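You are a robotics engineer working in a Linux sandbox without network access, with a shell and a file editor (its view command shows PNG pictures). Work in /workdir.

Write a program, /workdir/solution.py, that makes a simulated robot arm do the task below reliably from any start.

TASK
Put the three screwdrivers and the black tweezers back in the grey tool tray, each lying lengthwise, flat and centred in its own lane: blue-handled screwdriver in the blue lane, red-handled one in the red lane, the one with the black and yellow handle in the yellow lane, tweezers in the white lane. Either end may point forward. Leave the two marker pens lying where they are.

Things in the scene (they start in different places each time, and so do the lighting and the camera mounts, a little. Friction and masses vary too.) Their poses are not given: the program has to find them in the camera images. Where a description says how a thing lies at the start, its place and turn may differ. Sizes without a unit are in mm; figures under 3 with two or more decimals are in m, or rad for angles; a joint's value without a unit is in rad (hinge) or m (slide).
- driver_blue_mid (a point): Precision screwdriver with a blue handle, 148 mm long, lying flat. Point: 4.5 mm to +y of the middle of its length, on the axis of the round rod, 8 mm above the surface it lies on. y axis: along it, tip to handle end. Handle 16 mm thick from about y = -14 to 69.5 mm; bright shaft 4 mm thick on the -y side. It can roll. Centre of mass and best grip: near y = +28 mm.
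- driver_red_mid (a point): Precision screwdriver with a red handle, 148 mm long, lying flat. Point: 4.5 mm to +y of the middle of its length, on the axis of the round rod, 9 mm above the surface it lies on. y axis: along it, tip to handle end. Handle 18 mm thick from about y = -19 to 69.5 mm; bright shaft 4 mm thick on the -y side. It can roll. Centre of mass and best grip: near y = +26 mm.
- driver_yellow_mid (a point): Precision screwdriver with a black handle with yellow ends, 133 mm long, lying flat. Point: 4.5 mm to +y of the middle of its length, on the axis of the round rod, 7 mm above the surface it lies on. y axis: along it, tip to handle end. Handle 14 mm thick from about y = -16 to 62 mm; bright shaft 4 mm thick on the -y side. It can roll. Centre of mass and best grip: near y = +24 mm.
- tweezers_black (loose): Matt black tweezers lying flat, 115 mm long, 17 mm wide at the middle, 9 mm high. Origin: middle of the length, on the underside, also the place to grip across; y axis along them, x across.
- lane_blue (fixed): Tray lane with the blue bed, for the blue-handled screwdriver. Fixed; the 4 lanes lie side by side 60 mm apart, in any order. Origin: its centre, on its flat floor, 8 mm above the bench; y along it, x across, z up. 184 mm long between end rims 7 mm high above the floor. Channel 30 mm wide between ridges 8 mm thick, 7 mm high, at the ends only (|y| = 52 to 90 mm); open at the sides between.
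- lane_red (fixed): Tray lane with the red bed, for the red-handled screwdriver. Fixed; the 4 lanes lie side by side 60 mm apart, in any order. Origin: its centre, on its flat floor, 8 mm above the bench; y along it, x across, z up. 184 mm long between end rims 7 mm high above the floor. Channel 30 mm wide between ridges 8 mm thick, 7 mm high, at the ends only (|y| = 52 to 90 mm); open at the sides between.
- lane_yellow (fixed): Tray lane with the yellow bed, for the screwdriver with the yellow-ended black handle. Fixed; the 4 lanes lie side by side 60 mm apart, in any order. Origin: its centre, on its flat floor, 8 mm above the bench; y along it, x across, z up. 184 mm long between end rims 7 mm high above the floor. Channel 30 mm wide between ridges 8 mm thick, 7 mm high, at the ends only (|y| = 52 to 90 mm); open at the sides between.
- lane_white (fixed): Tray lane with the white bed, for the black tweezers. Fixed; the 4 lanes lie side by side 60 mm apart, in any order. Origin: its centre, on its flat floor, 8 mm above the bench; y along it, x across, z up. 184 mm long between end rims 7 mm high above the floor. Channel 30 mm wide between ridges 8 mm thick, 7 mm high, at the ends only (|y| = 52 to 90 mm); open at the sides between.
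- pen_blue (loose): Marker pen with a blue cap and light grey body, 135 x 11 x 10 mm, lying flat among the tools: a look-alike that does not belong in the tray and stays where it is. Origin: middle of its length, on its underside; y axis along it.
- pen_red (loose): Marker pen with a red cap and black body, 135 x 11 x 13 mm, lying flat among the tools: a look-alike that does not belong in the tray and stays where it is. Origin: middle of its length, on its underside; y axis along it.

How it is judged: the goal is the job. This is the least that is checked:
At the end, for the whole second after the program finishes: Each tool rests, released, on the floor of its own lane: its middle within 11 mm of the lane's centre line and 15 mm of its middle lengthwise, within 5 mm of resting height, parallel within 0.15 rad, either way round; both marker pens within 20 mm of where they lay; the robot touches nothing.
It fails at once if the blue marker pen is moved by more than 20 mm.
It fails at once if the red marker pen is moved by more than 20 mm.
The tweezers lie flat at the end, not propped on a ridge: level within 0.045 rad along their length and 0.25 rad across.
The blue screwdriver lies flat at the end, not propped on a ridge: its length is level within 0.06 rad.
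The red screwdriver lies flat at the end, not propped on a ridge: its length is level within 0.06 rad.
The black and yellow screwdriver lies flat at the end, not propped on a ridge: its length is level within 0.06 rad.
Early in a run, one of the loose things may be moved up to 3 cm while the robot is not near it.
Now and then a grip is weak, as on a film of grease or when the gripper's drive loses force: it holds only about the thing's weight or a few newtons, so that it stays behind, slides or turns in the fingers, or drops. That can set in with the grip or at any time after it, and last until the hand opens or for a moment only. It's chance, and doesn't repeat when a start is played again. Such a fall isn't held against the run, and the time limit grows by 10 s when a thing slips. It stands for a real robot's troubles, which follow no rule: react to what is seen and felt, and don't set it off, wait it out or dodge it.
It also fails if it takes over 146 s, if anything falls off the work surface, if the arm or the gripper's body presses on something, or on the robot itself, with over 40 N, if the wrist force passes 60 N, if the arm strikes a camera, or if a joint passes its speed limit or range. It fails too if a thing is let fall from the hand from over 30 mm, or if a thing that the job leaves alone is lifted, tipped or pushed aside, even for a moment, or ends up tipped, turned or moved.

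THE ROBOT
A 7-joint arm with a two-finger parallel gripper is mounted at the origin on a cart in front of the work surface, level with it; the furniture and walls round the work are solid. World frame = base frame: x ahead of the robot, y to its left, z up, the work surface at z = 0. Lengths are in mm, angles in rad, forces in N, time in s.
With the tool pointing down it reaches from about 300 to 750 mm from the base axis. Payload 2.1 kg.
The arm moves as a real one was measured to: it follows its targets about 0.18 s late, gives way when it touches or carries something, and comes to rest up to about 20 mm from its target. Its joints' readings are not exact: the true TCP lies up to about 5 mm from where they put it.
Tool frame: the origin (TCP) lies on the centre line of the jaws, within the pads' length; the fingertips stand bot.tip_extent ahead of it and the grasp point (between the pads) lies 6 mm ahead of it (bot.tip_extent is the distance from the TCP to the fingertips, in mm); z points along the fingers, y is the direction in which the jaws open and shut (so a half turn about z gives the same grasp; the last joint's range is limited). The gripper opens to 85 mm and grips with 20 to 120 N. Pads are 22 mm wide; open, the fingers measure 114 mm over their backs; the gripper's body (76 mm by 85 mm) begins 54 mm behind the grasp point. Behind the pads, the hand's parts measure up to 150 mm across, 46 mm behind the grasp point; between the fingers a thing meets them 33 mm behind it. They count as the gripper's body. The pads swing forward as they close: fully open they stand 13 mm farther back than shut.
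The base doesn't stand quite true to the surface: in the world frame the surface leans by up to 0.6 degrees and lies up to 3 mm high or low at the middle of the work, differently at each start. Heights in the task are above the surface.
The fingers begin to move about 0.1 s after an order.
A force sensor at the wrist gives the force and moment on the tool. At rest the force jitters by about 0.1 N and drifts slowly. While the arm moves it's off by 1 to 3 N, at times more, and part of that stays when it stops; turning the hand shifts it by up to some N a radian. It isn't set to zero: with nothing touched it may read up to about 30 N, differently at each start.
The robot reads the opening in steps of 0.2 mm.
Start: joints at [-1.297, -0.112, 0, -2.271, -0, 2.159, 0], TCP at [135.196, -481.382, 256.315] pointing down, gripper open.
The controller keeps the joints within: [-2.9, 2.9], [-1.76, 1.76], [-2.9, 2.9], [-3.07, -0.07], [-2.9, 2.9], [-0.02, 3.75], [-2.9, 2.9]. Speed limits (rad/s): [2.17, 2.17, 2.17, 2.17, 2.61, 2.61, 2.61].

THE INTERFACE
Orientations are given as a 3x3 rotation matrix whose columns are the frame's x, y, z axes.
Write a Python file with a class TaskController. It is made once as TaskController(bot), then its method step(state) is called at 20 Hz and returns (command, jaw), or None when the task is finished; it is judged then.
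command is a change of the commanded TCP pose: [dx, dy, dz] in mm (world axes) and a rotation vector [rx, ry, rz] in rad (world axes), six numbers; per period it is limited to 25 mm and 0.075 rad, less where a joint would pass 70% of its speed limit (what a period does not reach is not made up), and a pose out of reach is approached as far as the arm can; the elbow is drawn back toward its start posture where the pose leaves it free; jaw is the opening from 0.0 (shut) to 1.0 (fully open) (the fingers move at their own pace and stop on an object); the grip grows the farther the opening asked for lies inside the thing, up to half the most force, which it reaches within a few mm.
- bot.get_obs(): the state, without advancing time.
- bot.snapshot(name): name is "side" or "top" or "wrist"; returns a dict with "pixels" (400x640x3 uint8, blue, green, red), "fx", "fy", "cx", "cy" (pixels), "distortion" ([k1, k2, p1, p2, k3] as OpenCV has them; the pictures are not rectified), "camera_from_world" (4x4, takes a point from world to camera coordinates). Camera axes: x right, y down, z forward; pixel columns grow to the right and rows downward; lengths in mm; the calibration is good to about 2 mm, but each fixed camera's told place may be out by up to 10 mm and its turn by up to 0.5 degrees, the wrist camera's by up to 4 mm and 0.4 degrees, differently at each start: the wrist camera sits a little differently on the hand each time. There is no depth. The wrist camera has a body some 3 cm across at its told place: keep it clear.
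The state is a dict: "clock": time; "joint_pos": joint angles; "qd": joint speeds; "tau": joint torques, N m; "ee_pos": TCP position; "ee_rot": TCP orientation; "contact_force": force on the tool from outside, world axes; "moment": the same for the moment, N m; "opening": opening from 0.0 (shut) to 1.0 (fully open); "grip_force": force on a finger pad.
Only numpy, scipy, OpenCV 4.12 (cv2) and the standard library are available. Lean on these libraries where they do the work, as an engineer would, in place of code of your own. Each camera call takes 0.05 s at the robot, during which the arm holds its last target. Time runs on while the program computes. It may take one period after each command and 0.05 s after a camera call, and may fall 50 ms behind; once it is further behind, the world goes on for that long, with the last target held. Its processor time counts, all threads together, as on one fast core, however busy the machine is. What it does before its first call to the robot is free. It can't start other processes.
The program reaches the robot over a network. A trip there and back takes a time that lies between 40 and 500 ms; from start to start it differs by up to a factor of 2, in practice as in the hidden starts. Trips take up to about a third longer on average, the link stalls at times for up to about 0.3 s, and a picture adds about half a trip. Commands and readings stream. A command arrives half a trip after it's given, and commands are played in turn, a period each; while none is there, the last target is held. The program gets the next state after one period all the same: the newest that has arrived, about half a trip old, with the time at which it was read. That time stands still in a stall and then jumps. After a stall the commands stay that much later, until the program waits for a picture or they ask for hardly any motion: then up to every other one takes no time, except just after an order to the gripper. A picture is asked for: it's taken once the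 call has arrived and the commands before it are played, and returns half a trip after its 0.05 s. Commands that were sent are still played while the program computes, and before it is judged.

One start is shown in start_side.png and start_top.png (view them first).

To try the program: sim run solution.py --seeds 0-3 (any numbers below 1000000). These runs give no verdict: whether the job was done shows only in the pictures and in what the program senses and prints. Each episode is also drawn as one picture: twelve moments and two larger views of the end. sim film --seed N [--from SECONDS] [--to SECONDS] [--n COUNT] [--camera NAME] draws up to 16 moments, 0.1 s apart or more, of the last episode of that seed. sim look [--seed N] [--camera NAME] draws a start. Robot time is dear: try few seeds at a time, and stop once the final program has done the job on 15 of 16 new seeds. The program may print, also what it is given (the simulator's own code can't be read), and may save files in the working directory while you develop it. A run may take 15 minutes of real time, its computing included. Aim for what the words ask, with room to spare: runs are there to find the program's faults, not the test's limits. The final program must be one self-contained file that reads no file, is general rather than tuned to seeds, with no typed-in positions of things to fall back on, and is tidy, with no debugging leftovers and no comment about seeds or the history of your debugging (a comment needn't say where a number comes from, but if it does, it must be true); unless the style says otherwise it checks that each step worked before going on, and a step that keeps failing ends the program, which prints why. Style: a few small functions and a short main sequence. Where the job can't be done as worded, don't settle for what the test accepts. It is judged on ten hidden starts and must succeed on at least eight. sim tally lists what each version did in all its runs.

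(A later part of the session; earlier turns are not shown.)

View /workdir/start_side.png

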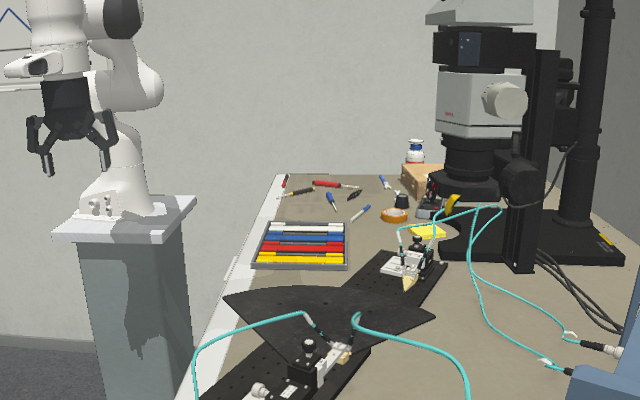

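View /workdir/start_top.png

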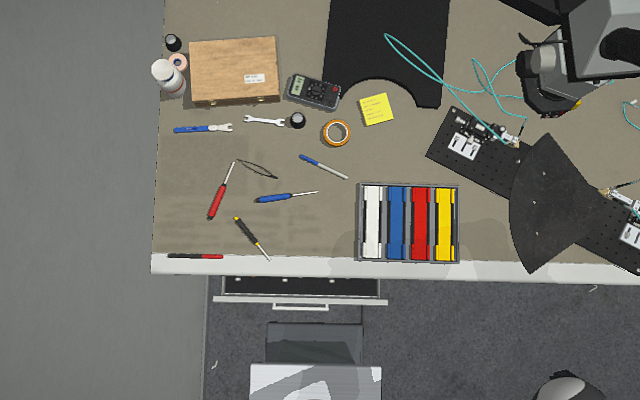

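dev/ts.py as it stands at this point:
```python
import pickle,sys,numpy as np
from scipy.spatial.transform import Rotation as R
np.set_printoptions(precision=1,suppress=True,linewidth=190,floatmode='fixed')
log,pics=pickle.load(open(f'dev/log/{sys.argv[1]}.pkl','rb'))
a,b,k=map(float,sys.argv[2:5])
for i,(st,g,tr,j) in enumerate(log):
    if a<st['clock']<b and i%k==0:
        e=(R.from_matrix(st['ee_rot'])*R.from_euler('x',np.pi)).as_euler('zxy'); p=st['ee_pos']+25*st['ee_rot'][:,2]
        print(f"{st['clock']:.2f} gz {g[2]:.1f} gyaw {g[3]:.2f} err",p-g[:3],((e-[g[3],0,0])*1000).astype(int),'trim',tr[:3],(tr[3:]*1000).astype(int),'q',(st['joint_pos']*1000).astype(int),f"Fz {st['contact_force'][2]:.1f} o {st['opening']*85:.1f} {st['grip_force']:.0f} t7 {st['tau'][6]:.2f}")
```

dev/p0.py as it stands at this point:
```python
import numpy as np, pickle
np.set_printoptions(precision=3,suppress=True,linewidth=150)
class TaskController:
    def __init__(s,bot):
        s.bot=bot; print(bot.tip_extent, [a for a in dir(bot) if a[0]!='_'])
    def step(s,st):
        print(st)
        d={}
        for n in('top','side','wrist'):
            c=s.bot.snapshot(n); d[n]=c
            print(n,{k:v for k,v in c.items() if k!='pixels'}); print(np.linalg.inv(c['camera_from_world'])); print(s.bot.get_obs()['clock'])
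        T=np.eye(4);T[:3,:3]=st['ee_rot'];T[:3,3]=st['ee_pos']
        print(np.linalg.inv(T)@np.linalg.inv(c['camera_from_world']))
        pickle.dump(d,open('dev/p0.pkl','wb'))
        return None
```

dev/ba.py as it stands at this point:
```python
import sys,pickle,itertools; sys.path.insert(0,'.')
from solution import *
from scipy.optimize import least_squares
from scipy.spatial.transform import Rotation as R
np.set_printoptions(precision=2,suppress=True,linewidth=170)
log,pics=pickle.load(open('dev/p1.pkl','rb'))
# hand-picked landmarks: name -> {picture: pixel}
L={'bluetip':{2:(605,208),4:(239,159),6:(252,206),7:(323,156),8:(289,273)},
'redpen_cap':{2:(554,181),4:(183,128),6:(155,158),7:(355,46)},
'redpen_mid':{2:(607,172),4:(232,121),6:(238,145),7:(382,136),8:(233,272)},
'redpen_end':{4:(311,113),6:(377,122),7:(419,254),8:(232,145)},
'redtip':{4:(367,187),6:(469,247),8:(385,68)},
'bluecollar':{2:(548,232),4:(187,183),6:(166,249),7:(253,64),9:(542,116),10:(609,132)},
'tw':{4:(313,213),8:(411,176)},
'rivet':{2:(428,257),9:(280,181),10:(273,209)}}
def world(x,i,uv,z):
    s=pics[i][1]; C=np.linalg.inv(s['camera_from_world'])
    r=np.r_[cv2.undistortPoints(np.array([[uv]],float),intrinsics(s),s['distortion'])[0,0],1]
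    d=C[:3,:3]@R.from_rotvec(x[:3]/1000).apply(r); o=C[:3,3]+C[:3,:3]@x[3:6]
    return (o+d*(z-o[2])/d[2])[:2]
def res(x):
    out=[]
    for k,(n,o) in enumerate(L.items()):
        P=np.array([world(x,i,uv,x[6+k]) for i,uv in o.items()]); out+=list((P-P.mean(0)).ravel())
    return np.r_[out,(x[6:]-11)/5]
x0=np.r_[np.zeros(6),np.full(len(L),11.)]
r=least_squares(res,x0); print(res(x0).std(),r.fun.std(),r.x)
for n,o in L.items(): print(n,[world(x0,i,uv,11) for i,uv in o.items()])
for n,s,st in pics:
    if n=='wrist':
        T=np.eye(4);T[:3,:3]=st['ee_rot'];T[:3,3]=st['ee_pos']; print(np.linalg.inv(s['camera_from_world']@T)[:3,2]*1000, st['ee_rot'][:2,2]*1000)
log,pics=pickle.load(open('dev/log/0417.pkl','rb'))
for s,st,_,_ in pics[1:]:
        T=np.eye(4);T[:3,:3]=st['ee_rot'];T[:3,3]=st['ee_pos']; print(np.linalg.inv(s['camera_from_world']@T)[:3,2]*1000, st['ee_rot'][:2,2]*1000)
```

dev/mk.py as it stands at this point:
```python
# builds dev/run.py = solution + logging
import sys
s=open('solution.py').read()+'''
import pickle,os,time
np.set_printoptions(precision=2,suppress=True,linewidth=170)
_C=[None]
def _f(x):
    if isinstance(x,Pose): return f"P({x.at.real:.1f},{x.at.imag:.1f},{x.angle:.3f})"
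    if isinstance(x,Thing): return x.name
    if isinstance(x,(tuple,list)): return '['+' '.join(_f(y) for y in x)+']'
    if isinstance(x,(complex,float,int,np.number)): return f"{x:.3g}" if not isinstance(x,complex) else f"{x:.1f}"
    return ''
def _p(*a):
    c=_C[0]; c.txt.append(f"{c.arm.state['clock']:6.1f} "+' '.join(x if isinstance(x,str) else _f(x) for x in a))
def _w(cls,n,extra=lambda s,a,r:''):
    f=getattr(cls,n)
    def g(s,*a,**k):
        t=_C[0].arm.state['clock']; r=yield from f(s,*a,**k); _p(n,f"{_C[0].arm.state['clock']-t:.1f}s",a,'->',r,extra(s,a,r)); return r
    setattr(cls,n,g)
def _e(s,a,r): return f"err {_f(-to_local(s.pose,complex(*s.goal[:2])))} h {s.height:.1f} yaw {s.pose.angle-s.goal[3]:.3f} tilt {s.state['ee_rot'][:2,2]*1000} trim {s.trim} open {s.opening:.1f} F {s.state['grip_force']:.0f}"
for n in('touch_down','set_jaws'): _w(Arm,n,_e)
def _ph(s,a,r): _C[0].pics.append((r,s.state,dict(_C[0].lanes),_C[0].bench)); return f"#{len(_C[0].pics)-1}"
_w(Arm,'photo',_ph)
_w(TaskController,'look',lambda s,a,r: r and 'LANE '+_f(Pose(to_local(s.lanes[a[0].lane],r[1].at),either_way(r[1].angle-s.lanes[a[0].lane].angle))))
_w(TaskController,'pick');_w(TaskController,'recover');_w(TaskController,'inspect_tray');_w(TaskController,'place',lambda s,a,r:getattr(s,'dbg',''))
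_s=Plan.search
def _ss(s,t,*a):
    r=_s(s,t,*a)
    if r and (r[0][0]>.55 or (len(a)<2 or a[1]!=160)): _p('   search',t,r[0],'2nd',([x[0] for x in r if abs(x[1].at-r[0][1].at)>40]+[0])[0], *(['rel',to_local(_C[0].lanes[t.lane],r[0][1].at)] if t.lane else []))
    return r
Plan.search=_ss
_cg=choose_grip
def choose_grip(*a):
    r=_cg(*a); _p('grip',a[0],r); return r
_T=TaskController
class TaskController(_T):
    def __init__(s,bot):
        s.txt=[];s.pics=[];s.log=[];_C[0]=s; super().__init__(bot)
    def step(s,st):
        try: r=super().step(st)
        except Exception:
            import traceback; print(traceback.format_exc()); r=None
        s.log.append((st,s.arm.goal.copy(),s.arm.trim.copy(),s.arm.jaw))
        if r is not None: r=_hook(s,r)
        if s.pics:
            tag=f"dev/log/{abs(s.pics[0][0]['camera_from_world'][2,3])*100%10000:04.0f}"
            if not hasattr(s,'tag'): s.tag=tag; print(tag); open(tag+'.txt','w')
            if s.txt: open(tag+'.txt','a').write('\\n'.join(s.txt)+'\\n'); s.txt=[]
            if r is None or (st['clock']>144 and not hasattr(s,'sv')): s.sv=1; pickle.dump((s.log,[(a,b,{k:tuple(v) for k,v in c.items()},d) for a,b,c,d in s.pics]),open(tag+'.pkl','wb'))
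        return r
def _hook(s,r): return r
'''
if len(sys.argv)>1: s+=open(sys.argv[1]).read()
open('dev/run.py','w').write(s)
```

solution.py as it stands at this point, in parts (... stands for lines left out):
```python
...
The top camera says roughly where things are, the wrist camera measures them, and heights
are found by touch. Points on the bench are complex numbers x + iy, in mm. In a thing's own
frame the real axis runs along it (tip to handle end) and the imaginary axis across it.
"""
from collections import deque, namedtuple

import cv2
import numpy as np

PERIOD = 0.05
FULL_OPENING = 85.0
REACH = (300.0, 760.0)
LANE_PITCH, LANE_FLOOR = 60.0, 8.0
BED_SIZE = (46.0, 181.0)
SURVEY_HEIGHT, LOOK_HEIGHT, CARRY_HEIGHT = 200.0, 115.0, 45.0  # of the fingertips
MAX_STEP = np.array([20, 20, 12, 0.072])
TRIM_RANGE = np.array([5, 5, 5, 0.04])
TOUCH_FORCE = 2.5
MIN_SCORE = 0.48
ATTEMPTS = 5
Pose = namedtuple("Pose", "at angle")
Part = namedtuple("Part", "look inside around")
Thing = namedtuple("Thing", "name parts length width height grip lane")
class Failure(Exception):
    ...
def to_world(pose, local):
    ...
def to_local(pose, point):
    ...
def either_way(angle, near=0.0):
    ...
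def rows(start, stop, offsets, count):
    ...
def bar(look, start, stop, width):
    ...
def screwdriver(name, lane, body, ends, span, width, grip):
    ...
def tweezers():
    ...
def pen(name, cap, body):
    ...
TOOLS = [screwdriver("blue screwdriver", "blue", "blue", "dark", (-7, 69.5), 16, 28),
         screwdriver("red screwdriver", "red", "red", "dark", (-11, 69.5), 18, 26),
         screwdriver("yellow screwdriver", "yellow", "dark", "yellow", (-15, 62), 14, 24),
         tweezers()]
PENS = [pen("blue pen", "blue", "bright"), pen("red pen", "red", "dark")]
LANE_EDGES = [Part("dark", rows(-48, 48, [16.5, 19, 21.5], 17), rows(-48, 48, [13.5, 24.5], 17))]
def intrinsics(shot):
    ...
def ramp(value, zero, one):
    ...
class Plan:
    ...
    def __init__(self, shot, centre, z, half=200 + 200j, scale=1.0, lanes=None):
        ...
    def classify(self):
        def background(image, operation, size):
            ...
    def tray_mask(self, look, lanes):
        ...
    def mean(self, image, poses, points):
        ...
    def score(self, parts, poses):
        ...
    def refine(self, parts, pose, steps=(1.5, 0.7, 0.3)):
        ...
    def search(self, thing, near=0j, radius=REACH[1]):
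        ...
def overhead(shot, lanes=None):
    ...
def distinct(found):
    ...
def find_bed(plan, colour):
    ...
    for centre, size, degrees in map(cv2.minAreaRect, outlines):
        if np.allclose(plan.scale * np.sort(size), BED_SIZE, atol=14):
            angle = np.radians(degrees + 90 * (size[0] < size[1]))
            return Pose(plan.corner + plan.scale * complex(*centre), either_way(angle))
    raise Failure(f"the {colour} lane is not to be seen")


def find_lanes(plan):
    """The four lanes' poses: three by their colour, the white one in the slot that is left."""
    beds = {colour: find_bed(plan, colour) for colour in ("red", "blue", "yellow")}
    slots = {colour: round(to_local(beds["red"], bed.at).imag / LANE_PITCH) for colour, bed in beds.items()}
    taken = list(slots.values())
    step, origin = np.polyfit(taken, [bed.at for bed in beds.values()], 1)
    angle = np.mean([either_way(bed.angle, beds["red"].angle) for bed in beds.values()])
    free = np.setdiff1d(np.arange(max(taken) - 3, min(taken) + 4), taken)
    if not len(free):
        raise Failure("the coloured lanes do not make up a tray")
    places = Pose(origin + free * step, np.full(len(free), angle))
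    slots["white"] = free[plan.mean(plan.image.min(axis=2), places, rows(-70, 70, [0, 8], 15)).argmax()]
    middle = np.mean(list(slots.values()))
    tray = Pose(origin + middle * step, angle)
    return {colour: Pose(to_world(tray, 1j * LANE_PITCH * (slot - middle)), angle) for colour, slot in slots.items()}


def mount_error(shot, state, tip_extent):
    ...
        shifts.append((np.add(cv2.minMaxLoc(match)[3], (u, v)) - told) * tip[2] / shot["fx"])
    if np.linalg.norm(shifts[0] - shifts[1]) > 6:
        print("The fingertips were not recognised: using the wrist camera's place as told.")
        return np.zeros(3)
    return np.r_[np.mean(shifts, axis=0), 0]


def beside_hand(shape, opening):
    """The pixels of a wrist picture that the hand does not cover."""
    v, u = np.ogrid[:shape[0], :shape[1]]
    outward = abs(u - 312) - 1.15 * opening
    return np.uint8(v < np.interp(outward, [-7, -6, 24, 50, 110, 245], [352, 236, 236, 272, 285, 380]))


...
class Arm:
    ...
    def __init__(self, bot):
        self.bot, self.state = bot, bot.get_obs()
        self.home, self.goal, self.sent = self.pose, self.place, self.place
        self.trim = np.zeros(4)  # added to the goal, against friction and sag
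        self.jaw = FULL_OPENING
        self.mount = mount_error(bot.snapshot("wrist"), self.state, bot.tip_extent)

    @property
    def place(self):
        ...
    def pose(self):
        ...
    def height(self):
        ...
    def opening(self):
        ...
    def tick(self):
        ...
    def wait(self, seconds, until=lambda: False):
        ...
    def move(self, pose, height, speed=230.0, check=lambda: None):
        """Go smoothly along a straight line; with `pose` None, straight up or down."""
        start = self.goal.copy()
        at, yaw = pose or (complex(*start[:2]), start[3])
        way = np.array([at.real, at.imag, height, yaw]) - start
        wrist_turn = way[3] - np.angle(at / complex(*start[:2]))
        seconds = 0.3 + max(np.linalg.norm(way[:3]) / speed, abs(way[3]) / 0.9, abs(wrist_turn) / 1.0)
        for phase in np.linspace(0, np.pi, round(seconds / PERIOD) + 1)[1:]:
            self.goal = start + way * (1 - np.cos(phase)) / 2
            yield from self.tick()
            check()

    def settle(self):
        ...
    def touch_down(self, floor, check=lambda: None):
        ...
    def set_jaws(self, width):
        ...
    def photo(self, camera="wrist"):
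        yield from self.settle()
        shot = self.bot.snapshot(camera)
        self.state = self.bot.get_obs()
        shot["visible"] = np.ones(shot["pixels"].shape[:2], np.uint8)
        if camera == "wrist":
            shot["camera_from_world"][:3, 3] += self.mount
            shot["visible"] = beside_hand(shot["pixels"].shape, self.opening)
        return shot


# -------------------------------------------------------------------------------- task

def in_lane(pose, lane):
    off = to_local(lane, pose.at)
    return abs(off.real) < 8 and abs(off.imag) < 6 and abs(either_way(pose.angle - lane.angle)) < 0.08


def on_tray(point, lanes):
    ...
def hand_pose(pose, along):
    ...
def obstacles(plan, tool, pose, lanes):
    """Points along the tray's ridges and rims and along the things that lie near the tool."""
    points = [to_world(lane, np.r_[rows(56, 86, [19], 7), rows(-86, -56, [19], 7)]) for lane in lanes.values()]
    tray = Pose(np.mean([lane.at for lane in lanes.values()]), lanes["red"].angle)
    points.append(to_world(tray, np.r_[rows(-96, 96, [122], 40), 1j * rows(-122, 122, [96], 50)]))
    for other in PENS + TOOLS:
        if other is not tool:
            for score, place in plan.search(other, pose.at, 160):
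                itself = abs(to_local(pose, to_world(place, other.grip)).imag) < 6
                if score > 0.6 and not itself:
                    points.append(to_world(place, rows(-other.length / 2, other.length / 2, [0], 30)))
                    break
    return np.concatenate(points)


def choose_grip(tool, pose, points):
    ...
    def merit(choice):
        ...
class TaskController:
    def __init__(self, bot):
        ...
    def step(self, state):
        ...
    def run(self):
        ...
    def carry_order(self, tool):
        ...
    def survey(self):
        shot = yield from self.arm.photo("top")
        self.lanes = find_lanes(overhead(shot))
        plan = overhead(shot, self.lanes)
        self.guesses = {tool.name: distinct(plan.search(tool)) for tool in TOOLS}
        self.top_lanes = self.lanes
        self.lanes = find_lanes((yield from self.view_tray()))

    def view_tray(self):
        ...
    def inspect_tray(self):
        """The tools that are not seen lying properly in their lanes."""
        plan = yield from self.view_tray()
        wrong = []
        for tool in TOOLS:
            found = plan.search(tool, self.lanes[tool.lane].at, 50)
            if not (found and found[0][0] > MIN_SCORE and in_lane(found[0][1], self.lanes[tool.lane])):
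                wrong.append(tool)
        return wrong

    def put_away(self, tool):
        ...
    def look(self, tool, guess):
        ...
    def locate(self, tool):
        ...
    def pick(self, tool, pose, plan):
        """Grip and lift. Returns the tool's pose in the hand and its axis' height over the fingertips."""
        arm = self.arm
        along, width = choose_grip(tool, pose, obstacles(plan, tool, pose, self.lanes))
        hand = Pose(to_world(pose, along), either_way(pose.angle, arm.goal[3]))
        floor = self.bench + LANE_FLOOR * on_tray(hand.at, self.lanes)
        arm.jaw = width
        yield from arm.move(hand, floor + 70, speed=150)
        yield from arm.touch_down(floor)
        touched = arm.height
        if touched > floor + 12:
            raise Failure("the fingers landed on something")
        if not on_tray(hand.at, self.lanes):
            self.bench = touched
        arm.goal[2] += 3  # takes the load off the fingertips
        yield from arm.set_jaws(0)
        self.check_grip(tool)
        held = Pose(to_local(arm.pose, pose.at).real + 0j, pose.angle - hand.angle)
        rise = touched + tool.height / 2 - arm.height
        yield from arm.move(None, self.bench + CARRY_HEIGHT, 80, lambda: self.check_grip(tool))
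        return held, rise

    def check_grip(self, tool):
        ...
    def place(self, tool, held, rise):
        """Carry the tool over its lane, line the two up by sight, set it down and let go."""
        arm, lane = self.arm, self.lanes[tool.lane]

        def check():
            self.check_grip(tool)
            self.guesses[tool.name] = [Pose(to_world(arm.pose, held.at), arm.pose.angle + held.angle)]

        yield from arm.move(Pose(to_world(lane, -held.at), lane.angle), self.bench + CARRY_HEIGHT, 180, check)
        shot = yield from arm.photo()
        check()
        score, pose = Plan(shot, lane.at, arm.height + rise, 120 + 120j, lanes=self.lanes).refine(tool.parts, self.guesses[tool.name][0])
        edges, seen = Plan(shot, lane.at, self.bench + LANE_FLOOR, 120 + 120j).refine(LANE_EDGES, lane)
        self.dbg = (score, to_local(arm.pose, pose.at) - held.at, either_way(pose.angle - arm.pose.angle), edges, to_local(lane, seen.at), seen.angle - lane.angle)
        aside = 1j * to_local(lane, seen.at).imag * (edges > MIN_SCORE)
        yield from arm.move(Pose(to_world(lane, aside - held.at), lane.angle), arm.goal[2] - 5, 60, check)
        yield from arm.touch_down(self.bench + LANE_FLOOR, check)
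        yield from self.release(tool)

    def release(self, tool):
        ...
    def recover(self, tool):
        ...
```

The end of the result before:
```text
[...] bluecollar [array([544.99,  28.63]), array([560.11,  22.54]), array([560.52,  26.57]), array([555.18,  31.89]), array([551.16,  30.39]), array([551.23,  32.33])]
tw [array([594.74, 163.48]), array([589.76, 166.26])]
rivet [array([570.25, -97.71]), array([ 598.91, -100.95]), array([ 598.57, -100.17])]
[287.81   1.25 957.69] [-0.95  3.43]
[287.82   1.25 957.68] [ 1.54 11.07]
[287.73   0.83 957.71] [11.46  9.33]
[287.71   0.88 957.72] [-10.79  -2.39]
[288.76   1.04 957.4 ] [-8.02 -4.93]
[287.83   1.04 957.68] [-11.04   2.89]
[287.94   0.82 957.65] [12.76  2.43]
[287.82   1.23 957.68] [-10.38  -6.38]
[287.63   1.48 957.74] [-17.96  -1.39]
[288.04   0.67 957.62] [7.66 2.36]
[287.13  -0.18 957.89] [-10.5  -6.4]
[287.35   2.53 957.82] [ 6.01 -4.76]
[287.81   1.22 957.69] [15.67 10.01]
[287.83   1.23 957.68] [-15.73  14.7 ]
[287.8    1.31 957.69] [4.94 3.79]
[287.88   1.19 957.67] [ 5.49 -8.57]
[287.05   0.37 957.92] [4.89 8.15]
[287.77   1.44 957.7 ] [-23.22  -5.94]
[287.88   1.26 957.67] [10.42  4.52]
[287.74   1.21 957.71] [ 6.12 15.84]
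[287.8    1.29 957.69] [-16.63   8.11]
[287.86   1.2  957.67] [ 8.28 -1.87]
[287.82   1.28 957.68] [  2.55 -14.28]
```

```bash
cd /workdir; sed -i "s/'rivet':{2:(428,257),/'rivet':{/" dev/ba.py; python3 dev/ba.py | head -1; cat > dev/v4.py <<'E'
import sys,pickle,glob; sys.path.insert(0,'.')
from solution import *
a=pickle.load(open('dev/p0.pkl','rb')); b=pickle.load(open(glob.glob('dev/cal/*')[0],'rb'))
for d,f in((a,0),(b,7)): print(np.abs(d['wrist']['pixels'].astype(int)-cv2.imread(f'dev/wr/{f}.png')).mean())
log,pics=pickle.load(open('dev/p1.pkl','rb'))
ims=[]
for i in (0,2,4,11,1,9):
    s=pics[i][1]; s['visible']=np.ones((400,640),'u1'); p=Plan(s,500-100j,8,200+450j); im=p.image
    for k in range(0,900,50): cv2.line(im,(k,0),(k,900),(0,255,0)); cv2.line(im,(0,k),(400,k),(0,255,0))
    ims.append(im.transpose(1,0,2))
cv2.imwrite('dev/m.png',np.vstack([np.hstack(ims[i:i+2]) for i in (0,2,4)]))
E
python3 dev/v4.py
```

View /workdir/dev/m.png

```text
3.525502361433383 0.5492942360081963 [ 1.2  19.47 33.12 -3.6  -4.    3.97 11.66  7.7  10.83 11.82 15.89 11.33  8.56 10.61]
0.76124609375
0.8388333333333333
```

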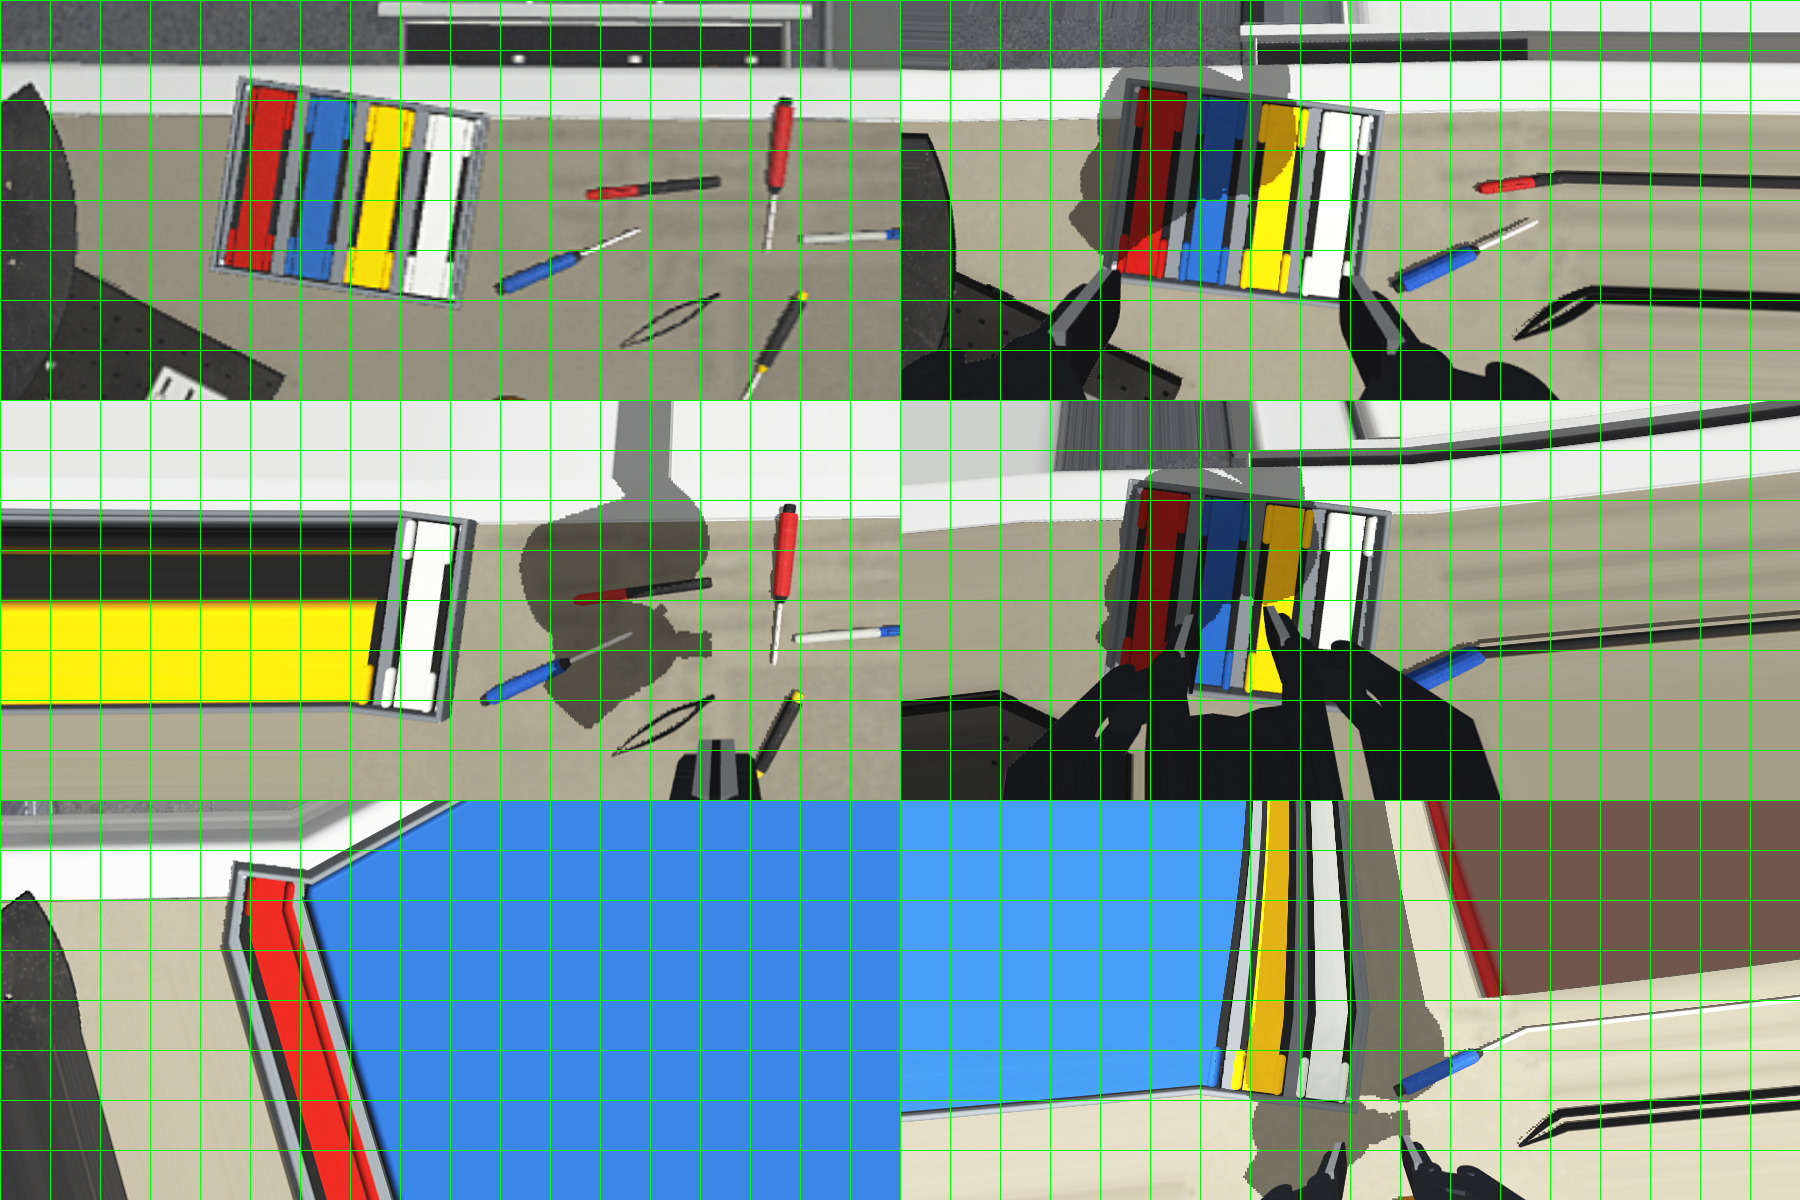

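```bash
cd /workdir; python3 dev/ts.py 0417 12 17.3 3 | sed 's/gz.*Fz/Fz/' | awk '{printf "%s/%s/%s  ",$1,$5,$6}'; echo; python3 dev/ts.py 0417 67 75 3 | sed 's/gz.*Fz/Fz/' | awk '{printf "%s/%s/%s  ",$1,$5,$6}'; python3 - <<'E'
s=open('solution.py').read()
s=s.replace("import numpy as np\n","import numpy as np\nfrom scipy.optimize import least_squares\n",1)
s=s.replace('''def find_lanes(plan):''','''def find_beds(plan):
    return {colour: find_bed(plan, colour) for colour in ("red", "blue", "yellow")}


def find_lanes(plan):''').replace('''    beds = {colour: find_bed(plan, colour) for colour in ("red", "blue", "yellow")}\n''','''    beds = find_beds(plan)\n''')
s=s.replace('''def beside_hand(''','''def turned(shot, turn):
    """A wrist picture's camera pose, with the hand turned about its fingertips by a rotation vector."""
    fix = np.eye(4)
    fix[:3, :3] = cv2.Rodrigues(turn)[0]
    fix[:3, 3] = shot["tips"] - fix[:3, :3] @ shot["tips"]
    return fix @ shot["camera_from_world"]


def aim_error(shots, centre):
    """The turn of the hand, and the bench's height, that make wrist pictures of the tray agree."""
    rays = []
    for shot in shots:
        beds = find_beds(Plan(shot, centre, RIDGE_HEIGHT)).values()
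        rays.append(np.array([[bed.at.real, bed.at.imag, RIDGE_HEIGHT, 1] for bed in beds])
                    @ shot["camera_from_world"][:3].T)

    def disagreement(unknown):
        places = []
        for shot, ray in zip(shots, rays):
            camera = np.linalg.inv(turned(shot, unknown[:3]))
            ray = ray @ camera[:3, :3].T
            places.append(camera[:2, 3] + ray[:, :2] * (unknown[3] + RIDGE_HEIGHT - camera[2, 3]) / ray[:, 2:])
        return (places - np.mean(places, axis=0)).ravel()

    fit = least_squares(disagreement, np.zeros(4))
    if abs(fit.fun).max() > 4:
        raise Failure("the wrist camera's views of the tray do not agree")
    return fit.x[:3], fit.x[3]


def beside_hand(''')
s=s.replace("LANE_PITCH, LANE_FLOOR = 60.0, 8.0","LANE_PITCH, LANE_FLOOR, RIDGE_HEIGHT = 60.0, 8.0, 11.0")
s=s.replace('''            shot["camera_from_world"][:3, 3] += self.mount
''','''            shot["camera_from_world"][:3, 3] += self.mount
            shot["tips"] = shot["camera_from_world"][:3] @ np.r_[self.place[:3], 1]
            shot["camera_from_world"] = turned(shot, self.aim)
''').replace('''self.state, bot.tip_extent)
''','''self.state, bot.tip_extent)
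        self.aim = np.zeros(3)
''')
a=s.index("        self.lanes = find_lanes((yield from self.view_tray()))"); b=s.index("        wrong = []")
s=s[:a]+'''        shots, centre = [], tray_pose(self.lanes).at
        for aside, height in ((-60, SURVEY_HEIGHT + 110), (-80, SURVEY_HEIGHT), (80, SURVEY_HEIGHT)):
            shots.append((yield from self.view_tray(aside, height)))
            self.lanes = find_lanes(Plan(shots[-1], centre, RIDGE_HEIGHT))
        self.arm.aim, self.bench = aim_error(shots, centre)
        shots[-1]["camera_from_world"] = turned(shots[-1], self.arm.aim)
        self.lanes = find_lanes(Plan(shots[-1], centre, self.bench + RIDGE_HEIGHT))

    def view_tray(self, aside=0, height=SURVEY_HEIGHT):
        tray = tray_pose(self.lanes)
        self.arm.jaw = FULL_OPENING
        yield from self.arm.move(Pose(to_world(tray, 42 + 1j * aside), tray.angle), height)
        return (yield from self.arm.photo())

    def inspect_tray(self):
        """The tools that are not seen lying properly in their lanes."""
        plan = Plan((yield from self.view_tray()), tray_pose(self.lanes).at, self.bench + 15, lanes=self.lanes)
'''+s[b:]
s=s.replace('''    tray = Pose(np.mean([lane.at for lane in lanes.values()]), lanes["red"].angle)
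    points.append(to_world(tray, ''','''    points.append(to_world(tray_pose(lanes), ''').replace('''def in_lane(''','''def tray_pose(lanes):
    return Pose(np.mean([lane.at for lane in lanes.values()]), lanes["red"].angle)


def in_lane(''')
s=s.replace('''        for phase in np.linspace(0, np.pi, round(seconds / PERIOD) + 1)[1:]:
            self.goal = start + way * (1 - np.cos(phase)) / 2
''','''        # Only the outward part of the trim holds at another place; the rest depends on the way there.
        outward = (complex(*self.trim[:2]) / np.sign(complex(*start[:2]))).real * np.sign(at)
        old_trim, new_trim = self.trim, np.array([outward.real, outward.imag, 0, 0]) if pose else self.trim
        for share in (1 - np.cos(np.linspace(0, np.pi, round(seconds / PERIOD) + 1)[1:])) / 2:
            self.goal, self.trim = start + share * way, old_trim + share * (new_trim - old_trim)
''').replace("/ np.sign(complex(*start[:2]))).real * np.sign(at)","* np.exp(-1j * np.arctan2(start[1], start[0]))).real * at / abs(at)")
s=s.replace("outward = (complex(*self.trim[:2]) * np.exp(-1j * np.arctan2(start[1], start[0]))).real * at / abs(at)","outward = self.trim[:2] @ start[:2] / np.hypot(*start[:2]) * at / abs(at)")
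s=s.replace("arm.goal[2] += 3 ","arm.goal[2] += 1.5 ")
s=s.replace("aside = 1j * to_local(lane, seen.at).imag * (edges > MIN_SCORE)","aside = 0")
open('solution.py','w').write(s)
m=open('dev/mk.py').read().replace("_s=Plan.search","_w(TaskController,'survey',lambda s,a,r:f'aim {s.arm.aim*1000} mount {s.arm.mount} bench {s.bench:.1f}')\n_s=Plan.search")
open('dev/mk.py','w').write(m)
E
python3 dev/mk.py; time sim run dev/run.py --seeds 19-22; for f in $(ls -t dev/log/*.txt | head -4); do echo $f; grep -v "photo\|pen \|set_jaws" $f; done
```

```text
12.11/15.6/59  12.26/15.6/59  12.41/15.6/59  12.56/15.6/59  12.71/17.1/15  12.86/15.4/61  13.01/15.4/61  13.16/15.4/61  13.32/15.4/61  13.46/15.4/61  13.61/15.4/61  13.76/15.4/61  13.91/15.4/61  14.07/15.4/61  14.21/15.4/61  14.36/15.4/61  14.51/15.4/61  14.67/15.4/61  14.81/15.4/61  14.97/15.4/61  15.11/15.4/61  15.27/15.4/61  15.42/15.4/61  15.56/15.4/61  15.72/15.4/61  15.86/15.4/61  16.01/15.4/61  16.17/15.4/61  16.32/15.4/61  16.40/15.4/61  16.62/15.4/61  16.76/15.4/61  16.92/15.4/61  17.27/15.4/61  
67.09/33.0/0  67.23/33.0/2  67.38/33.0/2  67.53/33.0/3  67.68/28.3/0  67.83/14.4/60  67.98/14.4/60  68.13/16.4/7  68.28/16.4/7  68.43/16.4/7  68.59/16.4/7  68.74/16.4/7  68.88/16.4/7  69.03/16.4/7  69.19/16.4/7  69.33/16.4/7  69.47/16.4/7  69.64/16.4/7  69.78/16.4/7  69.94/16.4/7  70.09/16.4/7  70.24/16.4/7  70.39/16.4/7  70.54/16.4/7  70.69/16.4/7  70.83/16.4/7  70.99/16.4/7  71.14/16.4/7  71.59/16.4/7  71.73/16.4/7  71.89/16.4/7  72.03/16.4/7  72.18/16.4/7  72.33/16.4/7  72.49/16.4/7  72.62/16.4/7  72.78/16.4/7  72.93/16.4/7  73.08/16.4/7  73.23/16.4/7  73.39/16.4/7  73.54/16.4/7  73.68/16.4/7  73.84/16.4/7  73.99/16.4/7  74.13/16.4/7  74.28/16.6/6  74.38/16.6/6  74.58/16.6/7  74.73/16.6/7  74.89/28.5/0  seed 19: ran (83.88 s, 1.12 s of it while the program computed)
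  peaks (forces smoothed over 0.04 s; joint_speed as a share of its limit): {'wrist_N': 12.08, 'joint_speed': 0.34}
  printed:
    dev/log/1350
    All four tools lie in their lanes.
seed 20: ran (77.33 s, 1.22 s of it while the program computed)
  peaks (forces smoothed over 0.04 s; joint_speed as a share of its limit): {'wrist_N': 11.33, 'joint_speed': 0.51}
  printed:
    dev/log/2898
    All four tools lie in their lanes.
seed 21: ran (77.33 s, 1.52 s of it while the program computed)
  peaks (forces smoothed over 0.04 s; joint_speed as a share of its limit): {'wrist_N': 12.02, 'joint_speed': 0.46}
  printed:
    dev/log/3375
    All four tools lie in their lanes.
seed 22: ran (80.92 s, 1.49 s of it while the program computed)
  peaks (forces smoothed over 0.04 s; joint_speed as a share of its limit): {'wrist_N': 9.42, 'joint_speed': 0.28}
  printed:
    dev/log/3040
    All four tools lie in their lanes.
seed 19 drawn, picture: /workdir/pics/film_16_19.png
seed 20 drawn, picture: /workdir/pics/film_16_20.png
seed 21 drawn, picture: /workdir/pics/film_16_21.png
seed 22 drawn, picture: /workdir/pics/film_16_22.png
4 run
dev/log/1350.txt
   0.8    search blue screwdriver [0.761 P(559.5,126.1,4.454)] 2nd 0.486 rel -16.2+181.4j
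   0.8    search red screwdriver [0.705 P(395.4,230.5,0.808)] 2nd 0.516 rel -192.2+444.1j
   0.8    search yellow screwdriver [0.699 P(499.6,204.9,3.852)] 2nd 0.476 rel -85.6+372.0j
   0.8    search tweezers [0.911 P(634.6,286.8,1.575)] 2nd 0.525 rel 37.9+410.4j
   8.5 survey 8.3s [] ->  aim [ 12.21 -15.75 -24.88] mount [-3.61  0.5   0.  ] bench 1.3
  11.6    search red screwdriver [0.731 P(392.8,223.2,0.802)] 2nd 0.537 rel -199.7+446.6j
  11.6 look 3.0s [red screwdriver P(395.4,230.5,0.808)] -> [ P(392.8,223.2,0.802)] LANE P(-199.7,446.6,0.948)
  11.6    search yellow screwdriver [0.778 P(468.0,196.9,3.829)] 2nd 0.609 rel -121.4+371.5j
  11.6 grip red screwdriver [26 34]
  17.1 pick 5.6s [red screwdriver P(392.8,223.2,0.802) ] -> [P(-28.3,0.0,-0.000) 7.5] 
  25.2 place 8.1s [red screwdriver P(-28.3,0.0,-0.000) 7.5] ->  [0.669 0.8+0.3j -0.0466 0.84 -3.9-0.1j 0.0174]
  26.7    search red screwdriver [0.75 P(526.5,-247.0,6.103)] 2nd 0.51 rel 1.2+0.9j
  26.7 look 1.5s [red screwdriver P(525.2,-247.9,-0.147)] -> [ P(526.5,-247.0,6.103)] LANE P(1.2,0.9,-0.034)
  29.9    search yellow screwdriver [0.88 P(468.0,196.6,3.845)] 2nd 0.726 rel -121.3+371.2j
  29.9 look 3.3s [yellow screwdriver P(499.6,204.9,3.852)] -> [ P(468.0,196.6,3.845)] LANE P(-121.3,371.2,0.850)
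  29.9    search blue screwdriver [0.885 P(556.9,114.0,4.445)] 2nd 0.633 rel -21.4+182.5j
  29.9 grip yellow screwdriver [24 30]
  35.7 pick 5.8s [yellow screwdriver P(468.0,196.6,3.845) ] -> [P(24.8,0.0,3.142) 5.96] 
  42.9 place 7.2s [yellow screwdriver P(24.8,0.0,3.142) 5.96] ->  [0.531 2.7+0.2j -0.00452 0.421 -0.4-0.9j -0.0213]
  44.3    search yellow screwdriver [0.639 P(534.2,-188.7,2.982)] 2nd 0.429 rel 0.3-0.3j
  44.3 look 1.4s [yellow screwdriver P(534.0,-188.7,2.994)] -> [ P(534.2,-188.7,2.982)] LANE P(0.3,-0.3,-0.013)
  47.9    search tweezers [0.782 P(631.3,278.6,1.565)] 2nd 0.3 rel 28.2+416.2j
  47.9 look 3.5s [tweezers P(634.6,286.8,1.575)] -> [ P(631.3,278.6,1.565)] LANE P(28.2,416.2,-1.430)
  47.9 grip tweezers [0 33]
  54.1 pick 6.3s [tweezers P(631.3,278.6,1.565) ] -> [P(0.6,0.0,0.000) 3.35] 
  61.9 place 7.8s [tweezers P(0.6,0.0,0.000) 3.35] ->  [0.6 0.8+0.2j -0.0236 0.674 -4.5+0.5j 0.00838]
  63.4    search tweezers [0.663 P(542.5,-128.7,6.107)] 2nd 0.504 rel -0.2+0.3j
  63.4 look 1.5s [tweezers P(542.0,-129.0,-0.147)] -> [ P(542.5,-128.7,6.107)] LANE P(-0.2,0.3,-0.030)
  66.5    search blue screwdriver [0.941 P(554.8,115.1,4.447)] 2nd 0.64 rel -23.6+183.3j
  66.5 look 3.0s [blue screwdriver P(559.5,126.1,4.454)] -> [ P(554.8,115.1,4.447)] LANE P(-23.6,183.3,1.452)
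  66.5 grip blue screwdriver [28 32]
  72.4 pick 5.9s [blue screwdriver P(554.8,115.1,4.447) ] -> [P(27.8,0.0,3.142) 6.26] 
  79.7 place 7.2s [blue screwdriver P(27.8,0.0,3.142) 6.26] ->  [0.585 2.3-2.0j -0.0393 0.534 -4.8+0.5j 0.00261]
  81.0    search blue screwdriver [0.823 P(554.4,-70.6,2.969)] 2nd 0.569 rel 3.1-0.4j
  81.0 look 1.3s [blue screwdriver P(552.0,-69.8,2.995)] -> [ P(554.4,-70.6,2.969)] LANE P(3.1,-0.4,-0.027)
  82.4    search blue screwdriver [0.81 P(554.2,-71.0,2.959)] 2nd 0.592 rel 3.0-0.9j
  82.4    search red screwdriver [0.762 P(526.1,-246.8,6.092)] 2nd 0.496 rel 0.8+1.0j
  82.4    search yellow screwdriver [0.797 P(534.6,-188.9,2.970)] 2nd 0.572 rel 0.8-0.4j
  82.4    search tweezers [0.799 P(544.8,-129.7,6.105)] 2nd 0.261 rel 2.3-0.3j
  82.4 inspect_tray 1.4s [] -> [] 
dev/log/3040.txt
   0.6    search blue screwdriver [0.788 P(678.1,93.7,1.336)] 2nd 0.538 rel 203.9+214.8j
   0.6    search red screwdriver [0.802 P(481.6,233.8,0.548)] 2nd 0.574 rel 13.3+543.0j
   0.6    search yellow screwdriver [0.83 P(584.3,274.0,1.369)] 2nd 0.543 rel 117.6+518.8j
   0.6    search tweezers [0.648 P(505.8,20.7,0.113)] 2nd 0.523 rel 28.7+209.0j
   8.8 survey 8.7s [] ->  aim [ 16.88 -11.03 -31.7 ] mount [-0.83  0.29  0.  ] bench 0.8
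  11.8    search red screwdriver [0.798 P(488.9,238.4,0.554)] 2nd 0.565 rel 9.5+545.4j
  11.8 look 3.1s [red screwdriver P(481.6,233.8,0.548)] -> [ P(488.9,238.4,0.554)] LANE P(9.5,545.4,0.518)
  11.8    search yellow screwdriver [0.93 P(591.1,279.9,1.373)] 2nd 0.767 rel 113.1+523.2j
  11.8 grip red screwdriver [26 34]
  17.4 pick 5.6s [red screwdriver P(488.9,238.4,0.554) ] -> [P(-28.4,0.0,0.000) 7.68] 
  25.5 place 8.1s [red screwdriver P(-28.4,0.0,0.000) 7.68] ->  [0.619 -0.4+2.0j -0.00738 0.895 -3.7-0.3j 0.0031]
  26.7    search red screwdriver [0.742 P(499.0,-305.8,0.009)] 2nd 0.509 rel -0.2+1.2j
  26.7 look 1.2s [red screwdriver P(499.2,-307.3,0.041)] -> [ P(499.0,-305.8,0.009)] LANE P(-0.2,1.2,-0.028)
  30.7    search yellow screwdriver [0.935 P(588.6,279.8,1.366)] 2nd 0.637 rel 110.6+523.2j
  30.7 look 4.0s [yellow screwdriver P(584.3,274.0,1.369)] -> [ P(588.6,279.8,1.366)] LANE P(110.6,523.2,1.330)
  30.7 grip yellow screwdriver [24 30]
  36.0 pick 5.3s [yellow screwdriver P(588.6,279.8,1.366) ] -> [P(-25.1,0.0,0.000) 5.99] 
  44.1 place 8.0s [yellow screwdriver P(-25.1,0.0,0.000) 5.99] ->  [0.661 0.0+0.9j -0.00571 0.742 -2.0+0.3j 0.00333]
  45.8    search yellow screwdriver [0.81 P(497.1,-246.7,0.014)] 2nd 0.548 rel -0.0+0.4j
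  45.8 look 1.8s [yellow screwdriver P(496.6,-247.1,0.034)] -> [ P(497.1,-246.7,0.014)] LANE P(-0.0,0.4,-0.022)
  47.9    search tweezers [0.766 P(512.1,23.4,0.113)] 2nd 0.463 rel 24.8+209.7j
  47.9 look 2.0s [tweezers P(505.8,20.7,0.113)] -> [ P(512.1,23.4,0.113)] LANE P(24.8,209.7,0.077)
  47.9 grip tweezers [0 33]
  53.5 pick 5.7s [tweezers P(512.1,23.4,0.113) ] -> [P(0.4,0.0,-0.000) 3.23] 
  59.5 place 6.0s [tweezers P(0.4,0.0,-0.000) 3.23] ->  [0.56 1.4-0.4j -0.0157 0.582 -4.2+0.5j 0.00371]
  60.8    search tweezers [0.798 P(496.0,-186.8,0.037)] 2nd 0.446 rel 1.1+0.3j
  60.8 look 1.3s [tweezers P(495.1,-186.8,0.035)] -> [ P(496.0,-186.8,0.037)] LANE P(1.1,0.3,0.001)
  63.7    search blue screwdriver [0.812 P(671.8,110.7,1.333)] 2nd 0.653 rel 187.5+231.2j
  63.7 look 2.9s [blue screwdriver P(678.1,93.7,1.336)] -> [ P(671.8,110.7,1.333)] LANE P(187.5,231.2,1.297)
  63.7 grip blue screwdriver [28 32]
  69.8 pick 6.1s [blue screwdriver P(671.8,110.7,1.333) ] -> [P(-26.9,0.0,0.000) 6.98] 
  76.8 place 7.0s [blue screwdriver P(-26.9,0.0,0.000) 6.98] ->  [0.648 0.4+1.1j -0.005 0.935 -5.4+0.9j 0.00967]
  78.0    search blue screwdriver [0.761 P(492.5,-126.5,0.014)] 2nd 0.541 rel -0.2+0.7j
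  78.0 look 1.3s [blue screwdriver P(492.0,-127.1,0.035)] -> [ P(492.5,-126.5,0.014)] LANE P(-0.2,0.7,-0.023)
  79.4    search blue screwdriver [0.783 P(492.7,-126.8,0.024)] 2nd 0.512 rel 0.0+0.3j
  79.4    search red screwdriver [0.781 P(498.9,-306.3,0.003)] 2nd 0.46 rel -0.3+0.7j
  79.4    search yellow screwdriver [0.82 P(497.1,-246.6,0.000)] 2nd 0.585 rel 0.1+0.5j
  79.4    search tweezers [0.784 P(496.0,-187.1,0.038)] 2nd 0.322 rel 1.1-0.0j
  79.4 inspect_tray 1.4s [] -> [] 
dev/log/3375.txt
   0.6    search blue screwdriver [0.692 P(576.7,117.2,2.580)] 2nd 0.449 rel 54.7+232.4j
   0.6    search red screwdriver [0.715 P(659.2,1.5,1.197)] 2nd 0.471 rel 150.9+187.8j
   0.6    search yellow screwdriver [0.714 P(471.5,259.9,2.288)] 2nd 0.489 rel -67.4+300.9j
   0.6    search tweezers [0.938 P(709.0,173.0,4.825)] 2nd 0.551 rel 179.0+184.2j
   7.5 survey 7.4s [] ->  aim [  7.99 -11.46 -30.13] mount [-1.26 -1.43  0.  ] bench 5.6
  10.6    search red screwdriver [0.794 P(650.8,-7.8,1.189)] 2nd 0.537 rel 145.8+188.3j
  10.6 look 3.1s [red screwdriver P(659.2,1.5,1.197)] -> [ P(650.8,-7.8,1.189)] LANE P(145.8,188.3,1.320)
  10.6 grip red screwdriver [26 34]
  17.5 pick 6.9s [red screwdriver P(650.8,-7.8,1.189) ] -> [P(-26.7,0.0,0.000) 7.75] 
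  23.8 place 6.3s [red screwdriver P(-26.7,0.0,0.000) 7.75] ->  [0.623 1.9+1.1j 0.0117 0.84 -3.3-0.0j 0.00552]
  25.0    search red screwdriver [0.682 P(485.0,-175.2,6.128)] 2nd 0.519 rel 3.3+0.6j
  25.0 look 1.2s [red screwdriver P(482.2,-175.5,-0.132)] -> [ P(485.0,-175.2,6.128)] LANE P(3.3,0.6,-0.024)
  27.6    search blue screwdriver [0.878 P(572.9,106.1,2.568)] 2nd 0.615 rel 53.6+231.0j
  27.6 look 2.6s [blue screwdriver P(576.7,117.2,2.580)] -> [ P(572.9,106.1,2.568)] LANE P(53.6,231.0,-0.442)
  27.6    search tweezers [0.692 P(726.7,160.5,4.790)] 2nd 0.408 rel 198.9+185.2j
  27.6 grip blue screwdriver [28 32]
  33.4 pick 5.7s [blue screwdriver P(572.9,106.1,2.568) ] -> [P(27.0,0.0,3.142) 6.38] 
  39.5 place 6.1s [blue screwdriver P(27.0,0.0,3.142) 6.38] ->  [0.547 -1.6-0.4j -0.0166 0.505 -2.6+0.0j 0.00667]
  40.8    search blue screwdriver [0.77 P(487.5,-116.1,2.986)] 2nd 0.581 rel -1.9-0.5j
  40.8 look 1.3s [blue screwdriver P(489.7,-115.8,3.010)] -> [ P(487.5,-116.1,2.986)] LANE P(-1.9,-0.5,-0.023)
  43.5    search yellow screwdriver [0.935 P(469.3,247.5,2.274)] 2nd 0.648 rel -67.7+297.6j
  43.5 look 2.7s [yellow screwdriver P(471.5,259.9,2.288)] -> [ P(469.3,247.5,2.274)] LANE P(-67.7,297.6,-0.736)
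  43.5 grip yellow screwdriver [24 30]
  49.0 pick 5.5s [yellow screwdriver P(469.3,247.5,2.274) ] -> [P(23.2,0.0,3.142) 5.62] 
  55.1 place 6.1s [yellow screwdriver P(23.2,0.0,3.142) 5.62] ->  [0.605 -0.7-0.2j -0.0201 0.433 -0.1+0.7j 0.0141]
  56.4    search yellow screwdriver [0.8 P(496.4,-56.3,2.989)] 2nd 0.61 rel -1.0-0.0j
  56.4 look 1.3s [yellow screwdriver P(498.2,-56.3,3.010)] -> [ P(496.4,-56.3,2.989)] LANE P(-1.0,-0.0,-0.021)
  59.7    search tweezers [0.876 P(721.9,159.3,4.813)] 2nd 0.343 rel 194.3+183.3j
  59.7 look 3.3s [tweezers P(709.0,173.0,4.825)] -> [ P(721.9,159.3,4.813)] LANE P(194.3,183.3,-1.338)
  59.7 grip tweezers [0 33]
  65.8 pick 6.1s [tweezers P(721.9,159.3,4.813) ] -> [P(-0.3,0.0,3.142) 3.28] 
  73.0 place 7.1s [tweezers P(-0.3,0.0,3.142) 3.28] ->  [0.562 -1.3-0.1j -0.0123 0.69 -4.5+0.9j 0.00314]
  74.2    search tweezers [0.754 P(505.7,2.9,3.010)] 2nd 0.467 rel 0.5-0.1j
  74.2 look 1.3s [tweezers P(506.0,2.9,3.009)] -> [ P(505.7,2.9,3.010)] LANE P(0.5,-0.1,0.000)
  75.8    search blue screwdriver [0.778 P(487.0,-116.6,2.984)] 2nd 0.564 rel -2.4-1.1j
  75.8    search red screwdriver [0.715 P(483.7,-177.0,6.135)] 2nd 0.454 rel 2.3-1.3j
  75.8    search yellow screwdriver [0.799 P(496.5,-56.1,2.988)] 2nd 0.625 rel -0.8+0.2j
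  75.8    search tweezers [0.957 P(508.9,2.7,3.007)] 2nd 0 rel 3.7+0.1j
  75.8 inspect_tray 1.6s [] -> [] 
dev/log/2898.txt
   0.7    search blue screwdriver [0.753 P(526.9,244.8,0.783)] 2nd 0.492 rel 57.5+444.0j
   0.7    search red screwdriver [0.777 P(517.9,16.5,2.714)] 2nd 0.534 rel 48.5+275.6j
   0.7    search yellow screwdriver [0.75 P(583.7,93.1,1.877)] 2nd 0.512 rel 114.3+232.3j
   0.7    search tweezers [0.858 P(664.3,149.2,3.495)] 2nd 0.561 rel 194.9+228.4j
   8.0 survey 7.9s [] ->  aim [ 10.77 -16.14 -30.9 ] mount [-1.04 -0.35  0.  ] bench 5.2
  10.0    search red screwdriver [0.845 P(507.3,15.7,2.711)] 2nd 0.6 rel 30.7+264.8j
  10.0 look 2.0s [red screwdriver P(517.9,16.5,2.714)] -> [ P(507.3,15.7,2.711)] LANE P(30.7,264.8,-0.428)
  10.0    search yellow screwdriver [0.809 P(592.9,101.0,1.885)] 2nd 0.6 rel 116.1+230.4j
  10.0 grip red screwdriver [26 34]
  15.8 pick 5.8s [red screwdriver P(507.3,15.7,2.711) ] -> [P(23.4,0.0,3.142) 7.3] 
  21.6 place 5.8s [red screwdriver P(23.4,0.0,3.142) 7.3] ->  [0.545 -2.9+5.0j 0.0543 0.439 1.7-0.3j 0.00714]
  22.9    search red screwdriver [0.718 P(477.0,-249.0,3.116)] 2nd 0.55 rel 1.0+0.1j
  22.9 look 1.4s [red screwdriver P(476.2,-248.6,3.138)] -> [ P(477.0,-249.0,3.116)] LANE P(1.0,0.1,-0.023)
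  26.8    search blue screwdriver [0.751 P(535.6,255.9,0.774)] 2nd 0.511 rel 58.4+445.1j
  26.8 look 3.9s [blue screwdriver P(526.9,244.8,0.783)] -> [ P(535.6,255.9,0.774)] LANE P(58.4,445.1,0.777)
  26.8    search yellow screwdriver [0.863 P(590.9,102.3,1.871)] 2nd 0.546 rel 114.0+231.6j
  26.8    search tweezers [0.663 P(664.0,154.9,3.456)] 2nd 0.333 rel 187.0+224.4j
  26.8 grip blue screwdriver [28 32]
  32.6 pick 5.8s [blue screwdriver P(535.6,255.9,0.774) ] -> [P(-30.1,0.0,0.000) 6.8] 
  40.4 place 7.8s [blue screwdriver P(-30.1,0.0,0.000) 6.8] ->  [0.644 -0.5+1.2j -0.005 0.767 -5.6+0.3j 0.00898]
  41.7    search blue screwdriver [0.709 P(476.4,-188.0,-0.024)] 2nd 0.508 rel 0.3+1.1j
  41.7 look 1.3s [blue screwdriver P(476.2,-189.4,0.001)] -> [ P(476.4,-188.0,-0.024)] LANE P(0.3,1.1,-0.021)
  44.6    search yellow screwdriver [0.861 P(592.1,98.4,1.875)] 2nd 0.642 rel 115.3+227.7j
  44.6 look 2.9s [yellow screwdriver P(583.7,93.1,1.877)] -> [ P(592.1,98.4,1.875)] LANE P(115.3,227.7,-1.264)
  44.6    search tweezers [0.648 P(675.0,154.4,3.514)] 2nd 0.292 rel 198.0+223.9j
  44.6 grip yellow screwdriver [24 30]
  50.2 pick 5.5s [yellow screwdriver P(592.1,98.4,1.875) ] -> [P(23.4,0.0,3.142) 5.7] 
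  56.6 place 6.4s [yellow screwdriver P(23.4,0.0,3.142) 5.7] ->  [0.565 0.2-1.5j -0.0414 0.591 -2.8+0.5j 0.00286]
  57.9    search yellow screwdriver [0.794 P(474.9,-129.7,3.107)] 2nd 0.618 rel -1.3-0.7j
  57.9 look 1.3s [yellow screwdriver P(476.9,-129.1,3.141)] -> [ P(474.9,-129.7,3.107)] LANE P(-1.3,-0.7,-0.032)
  60.8    search tweezers [0.604 P(673.8,158.8,3.516)] 2nd 0.339 rel 196.9+228.4j
  60.8 look 2.8s [tweezers P(664.3,149.2,3.495)] -> [ P(673.8,158.8,3.516)] LANE P(196.9,228.4,0.376)
  60.8 grip tweezers [0 33]
  66.2 pick 5.4s [tweezers P(673.8,158.8,3.516) ] -> [P(0.5,0.0,3.142) 2.89] 
  72.8 place 6.6s [tweezers P(0.5,0.0,3.142) 2.89] ->  [0.537 -4.4-0.1j -0.0214 0.619 -4.5+1.0j 0.00256]
  74.1    search tweezers [0.569 P(471.6,-68.8,3.106)] 2nd 0.41 rel -4.8+0.3j
  74.1 look 1.3s [tweezers P(476.4,-68.8,3.139)] -> [ P(471.6,-68.8,3.106)] LANE P(-4.8,0.3,-0.033)
  75.8    search blue screwdriver [0.751 P(476.4,-189.0,-0.021)] 2nd 0.488 rel 0.3+0.0j
  75.8    search red screwdriver [0.775 P(475.7,-249.9,3.105)] 2nd 0.548 rel -0.3-0.9j
  75.8    search yellow screwdriver [0.773 P(475.0,-129.9,3.111)] 2nd 0.567 rel -1.3-0.8j
  75.8    search tweezers [0.906 P(475.3,-69.0,3.110)] 2nd 0.292 rel -1.1+0.1j
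  75.8 inspect_tray 1.8s [] -> [] 

real	2m45.568s
user	0m0.034s
sys	0m0.017s
```

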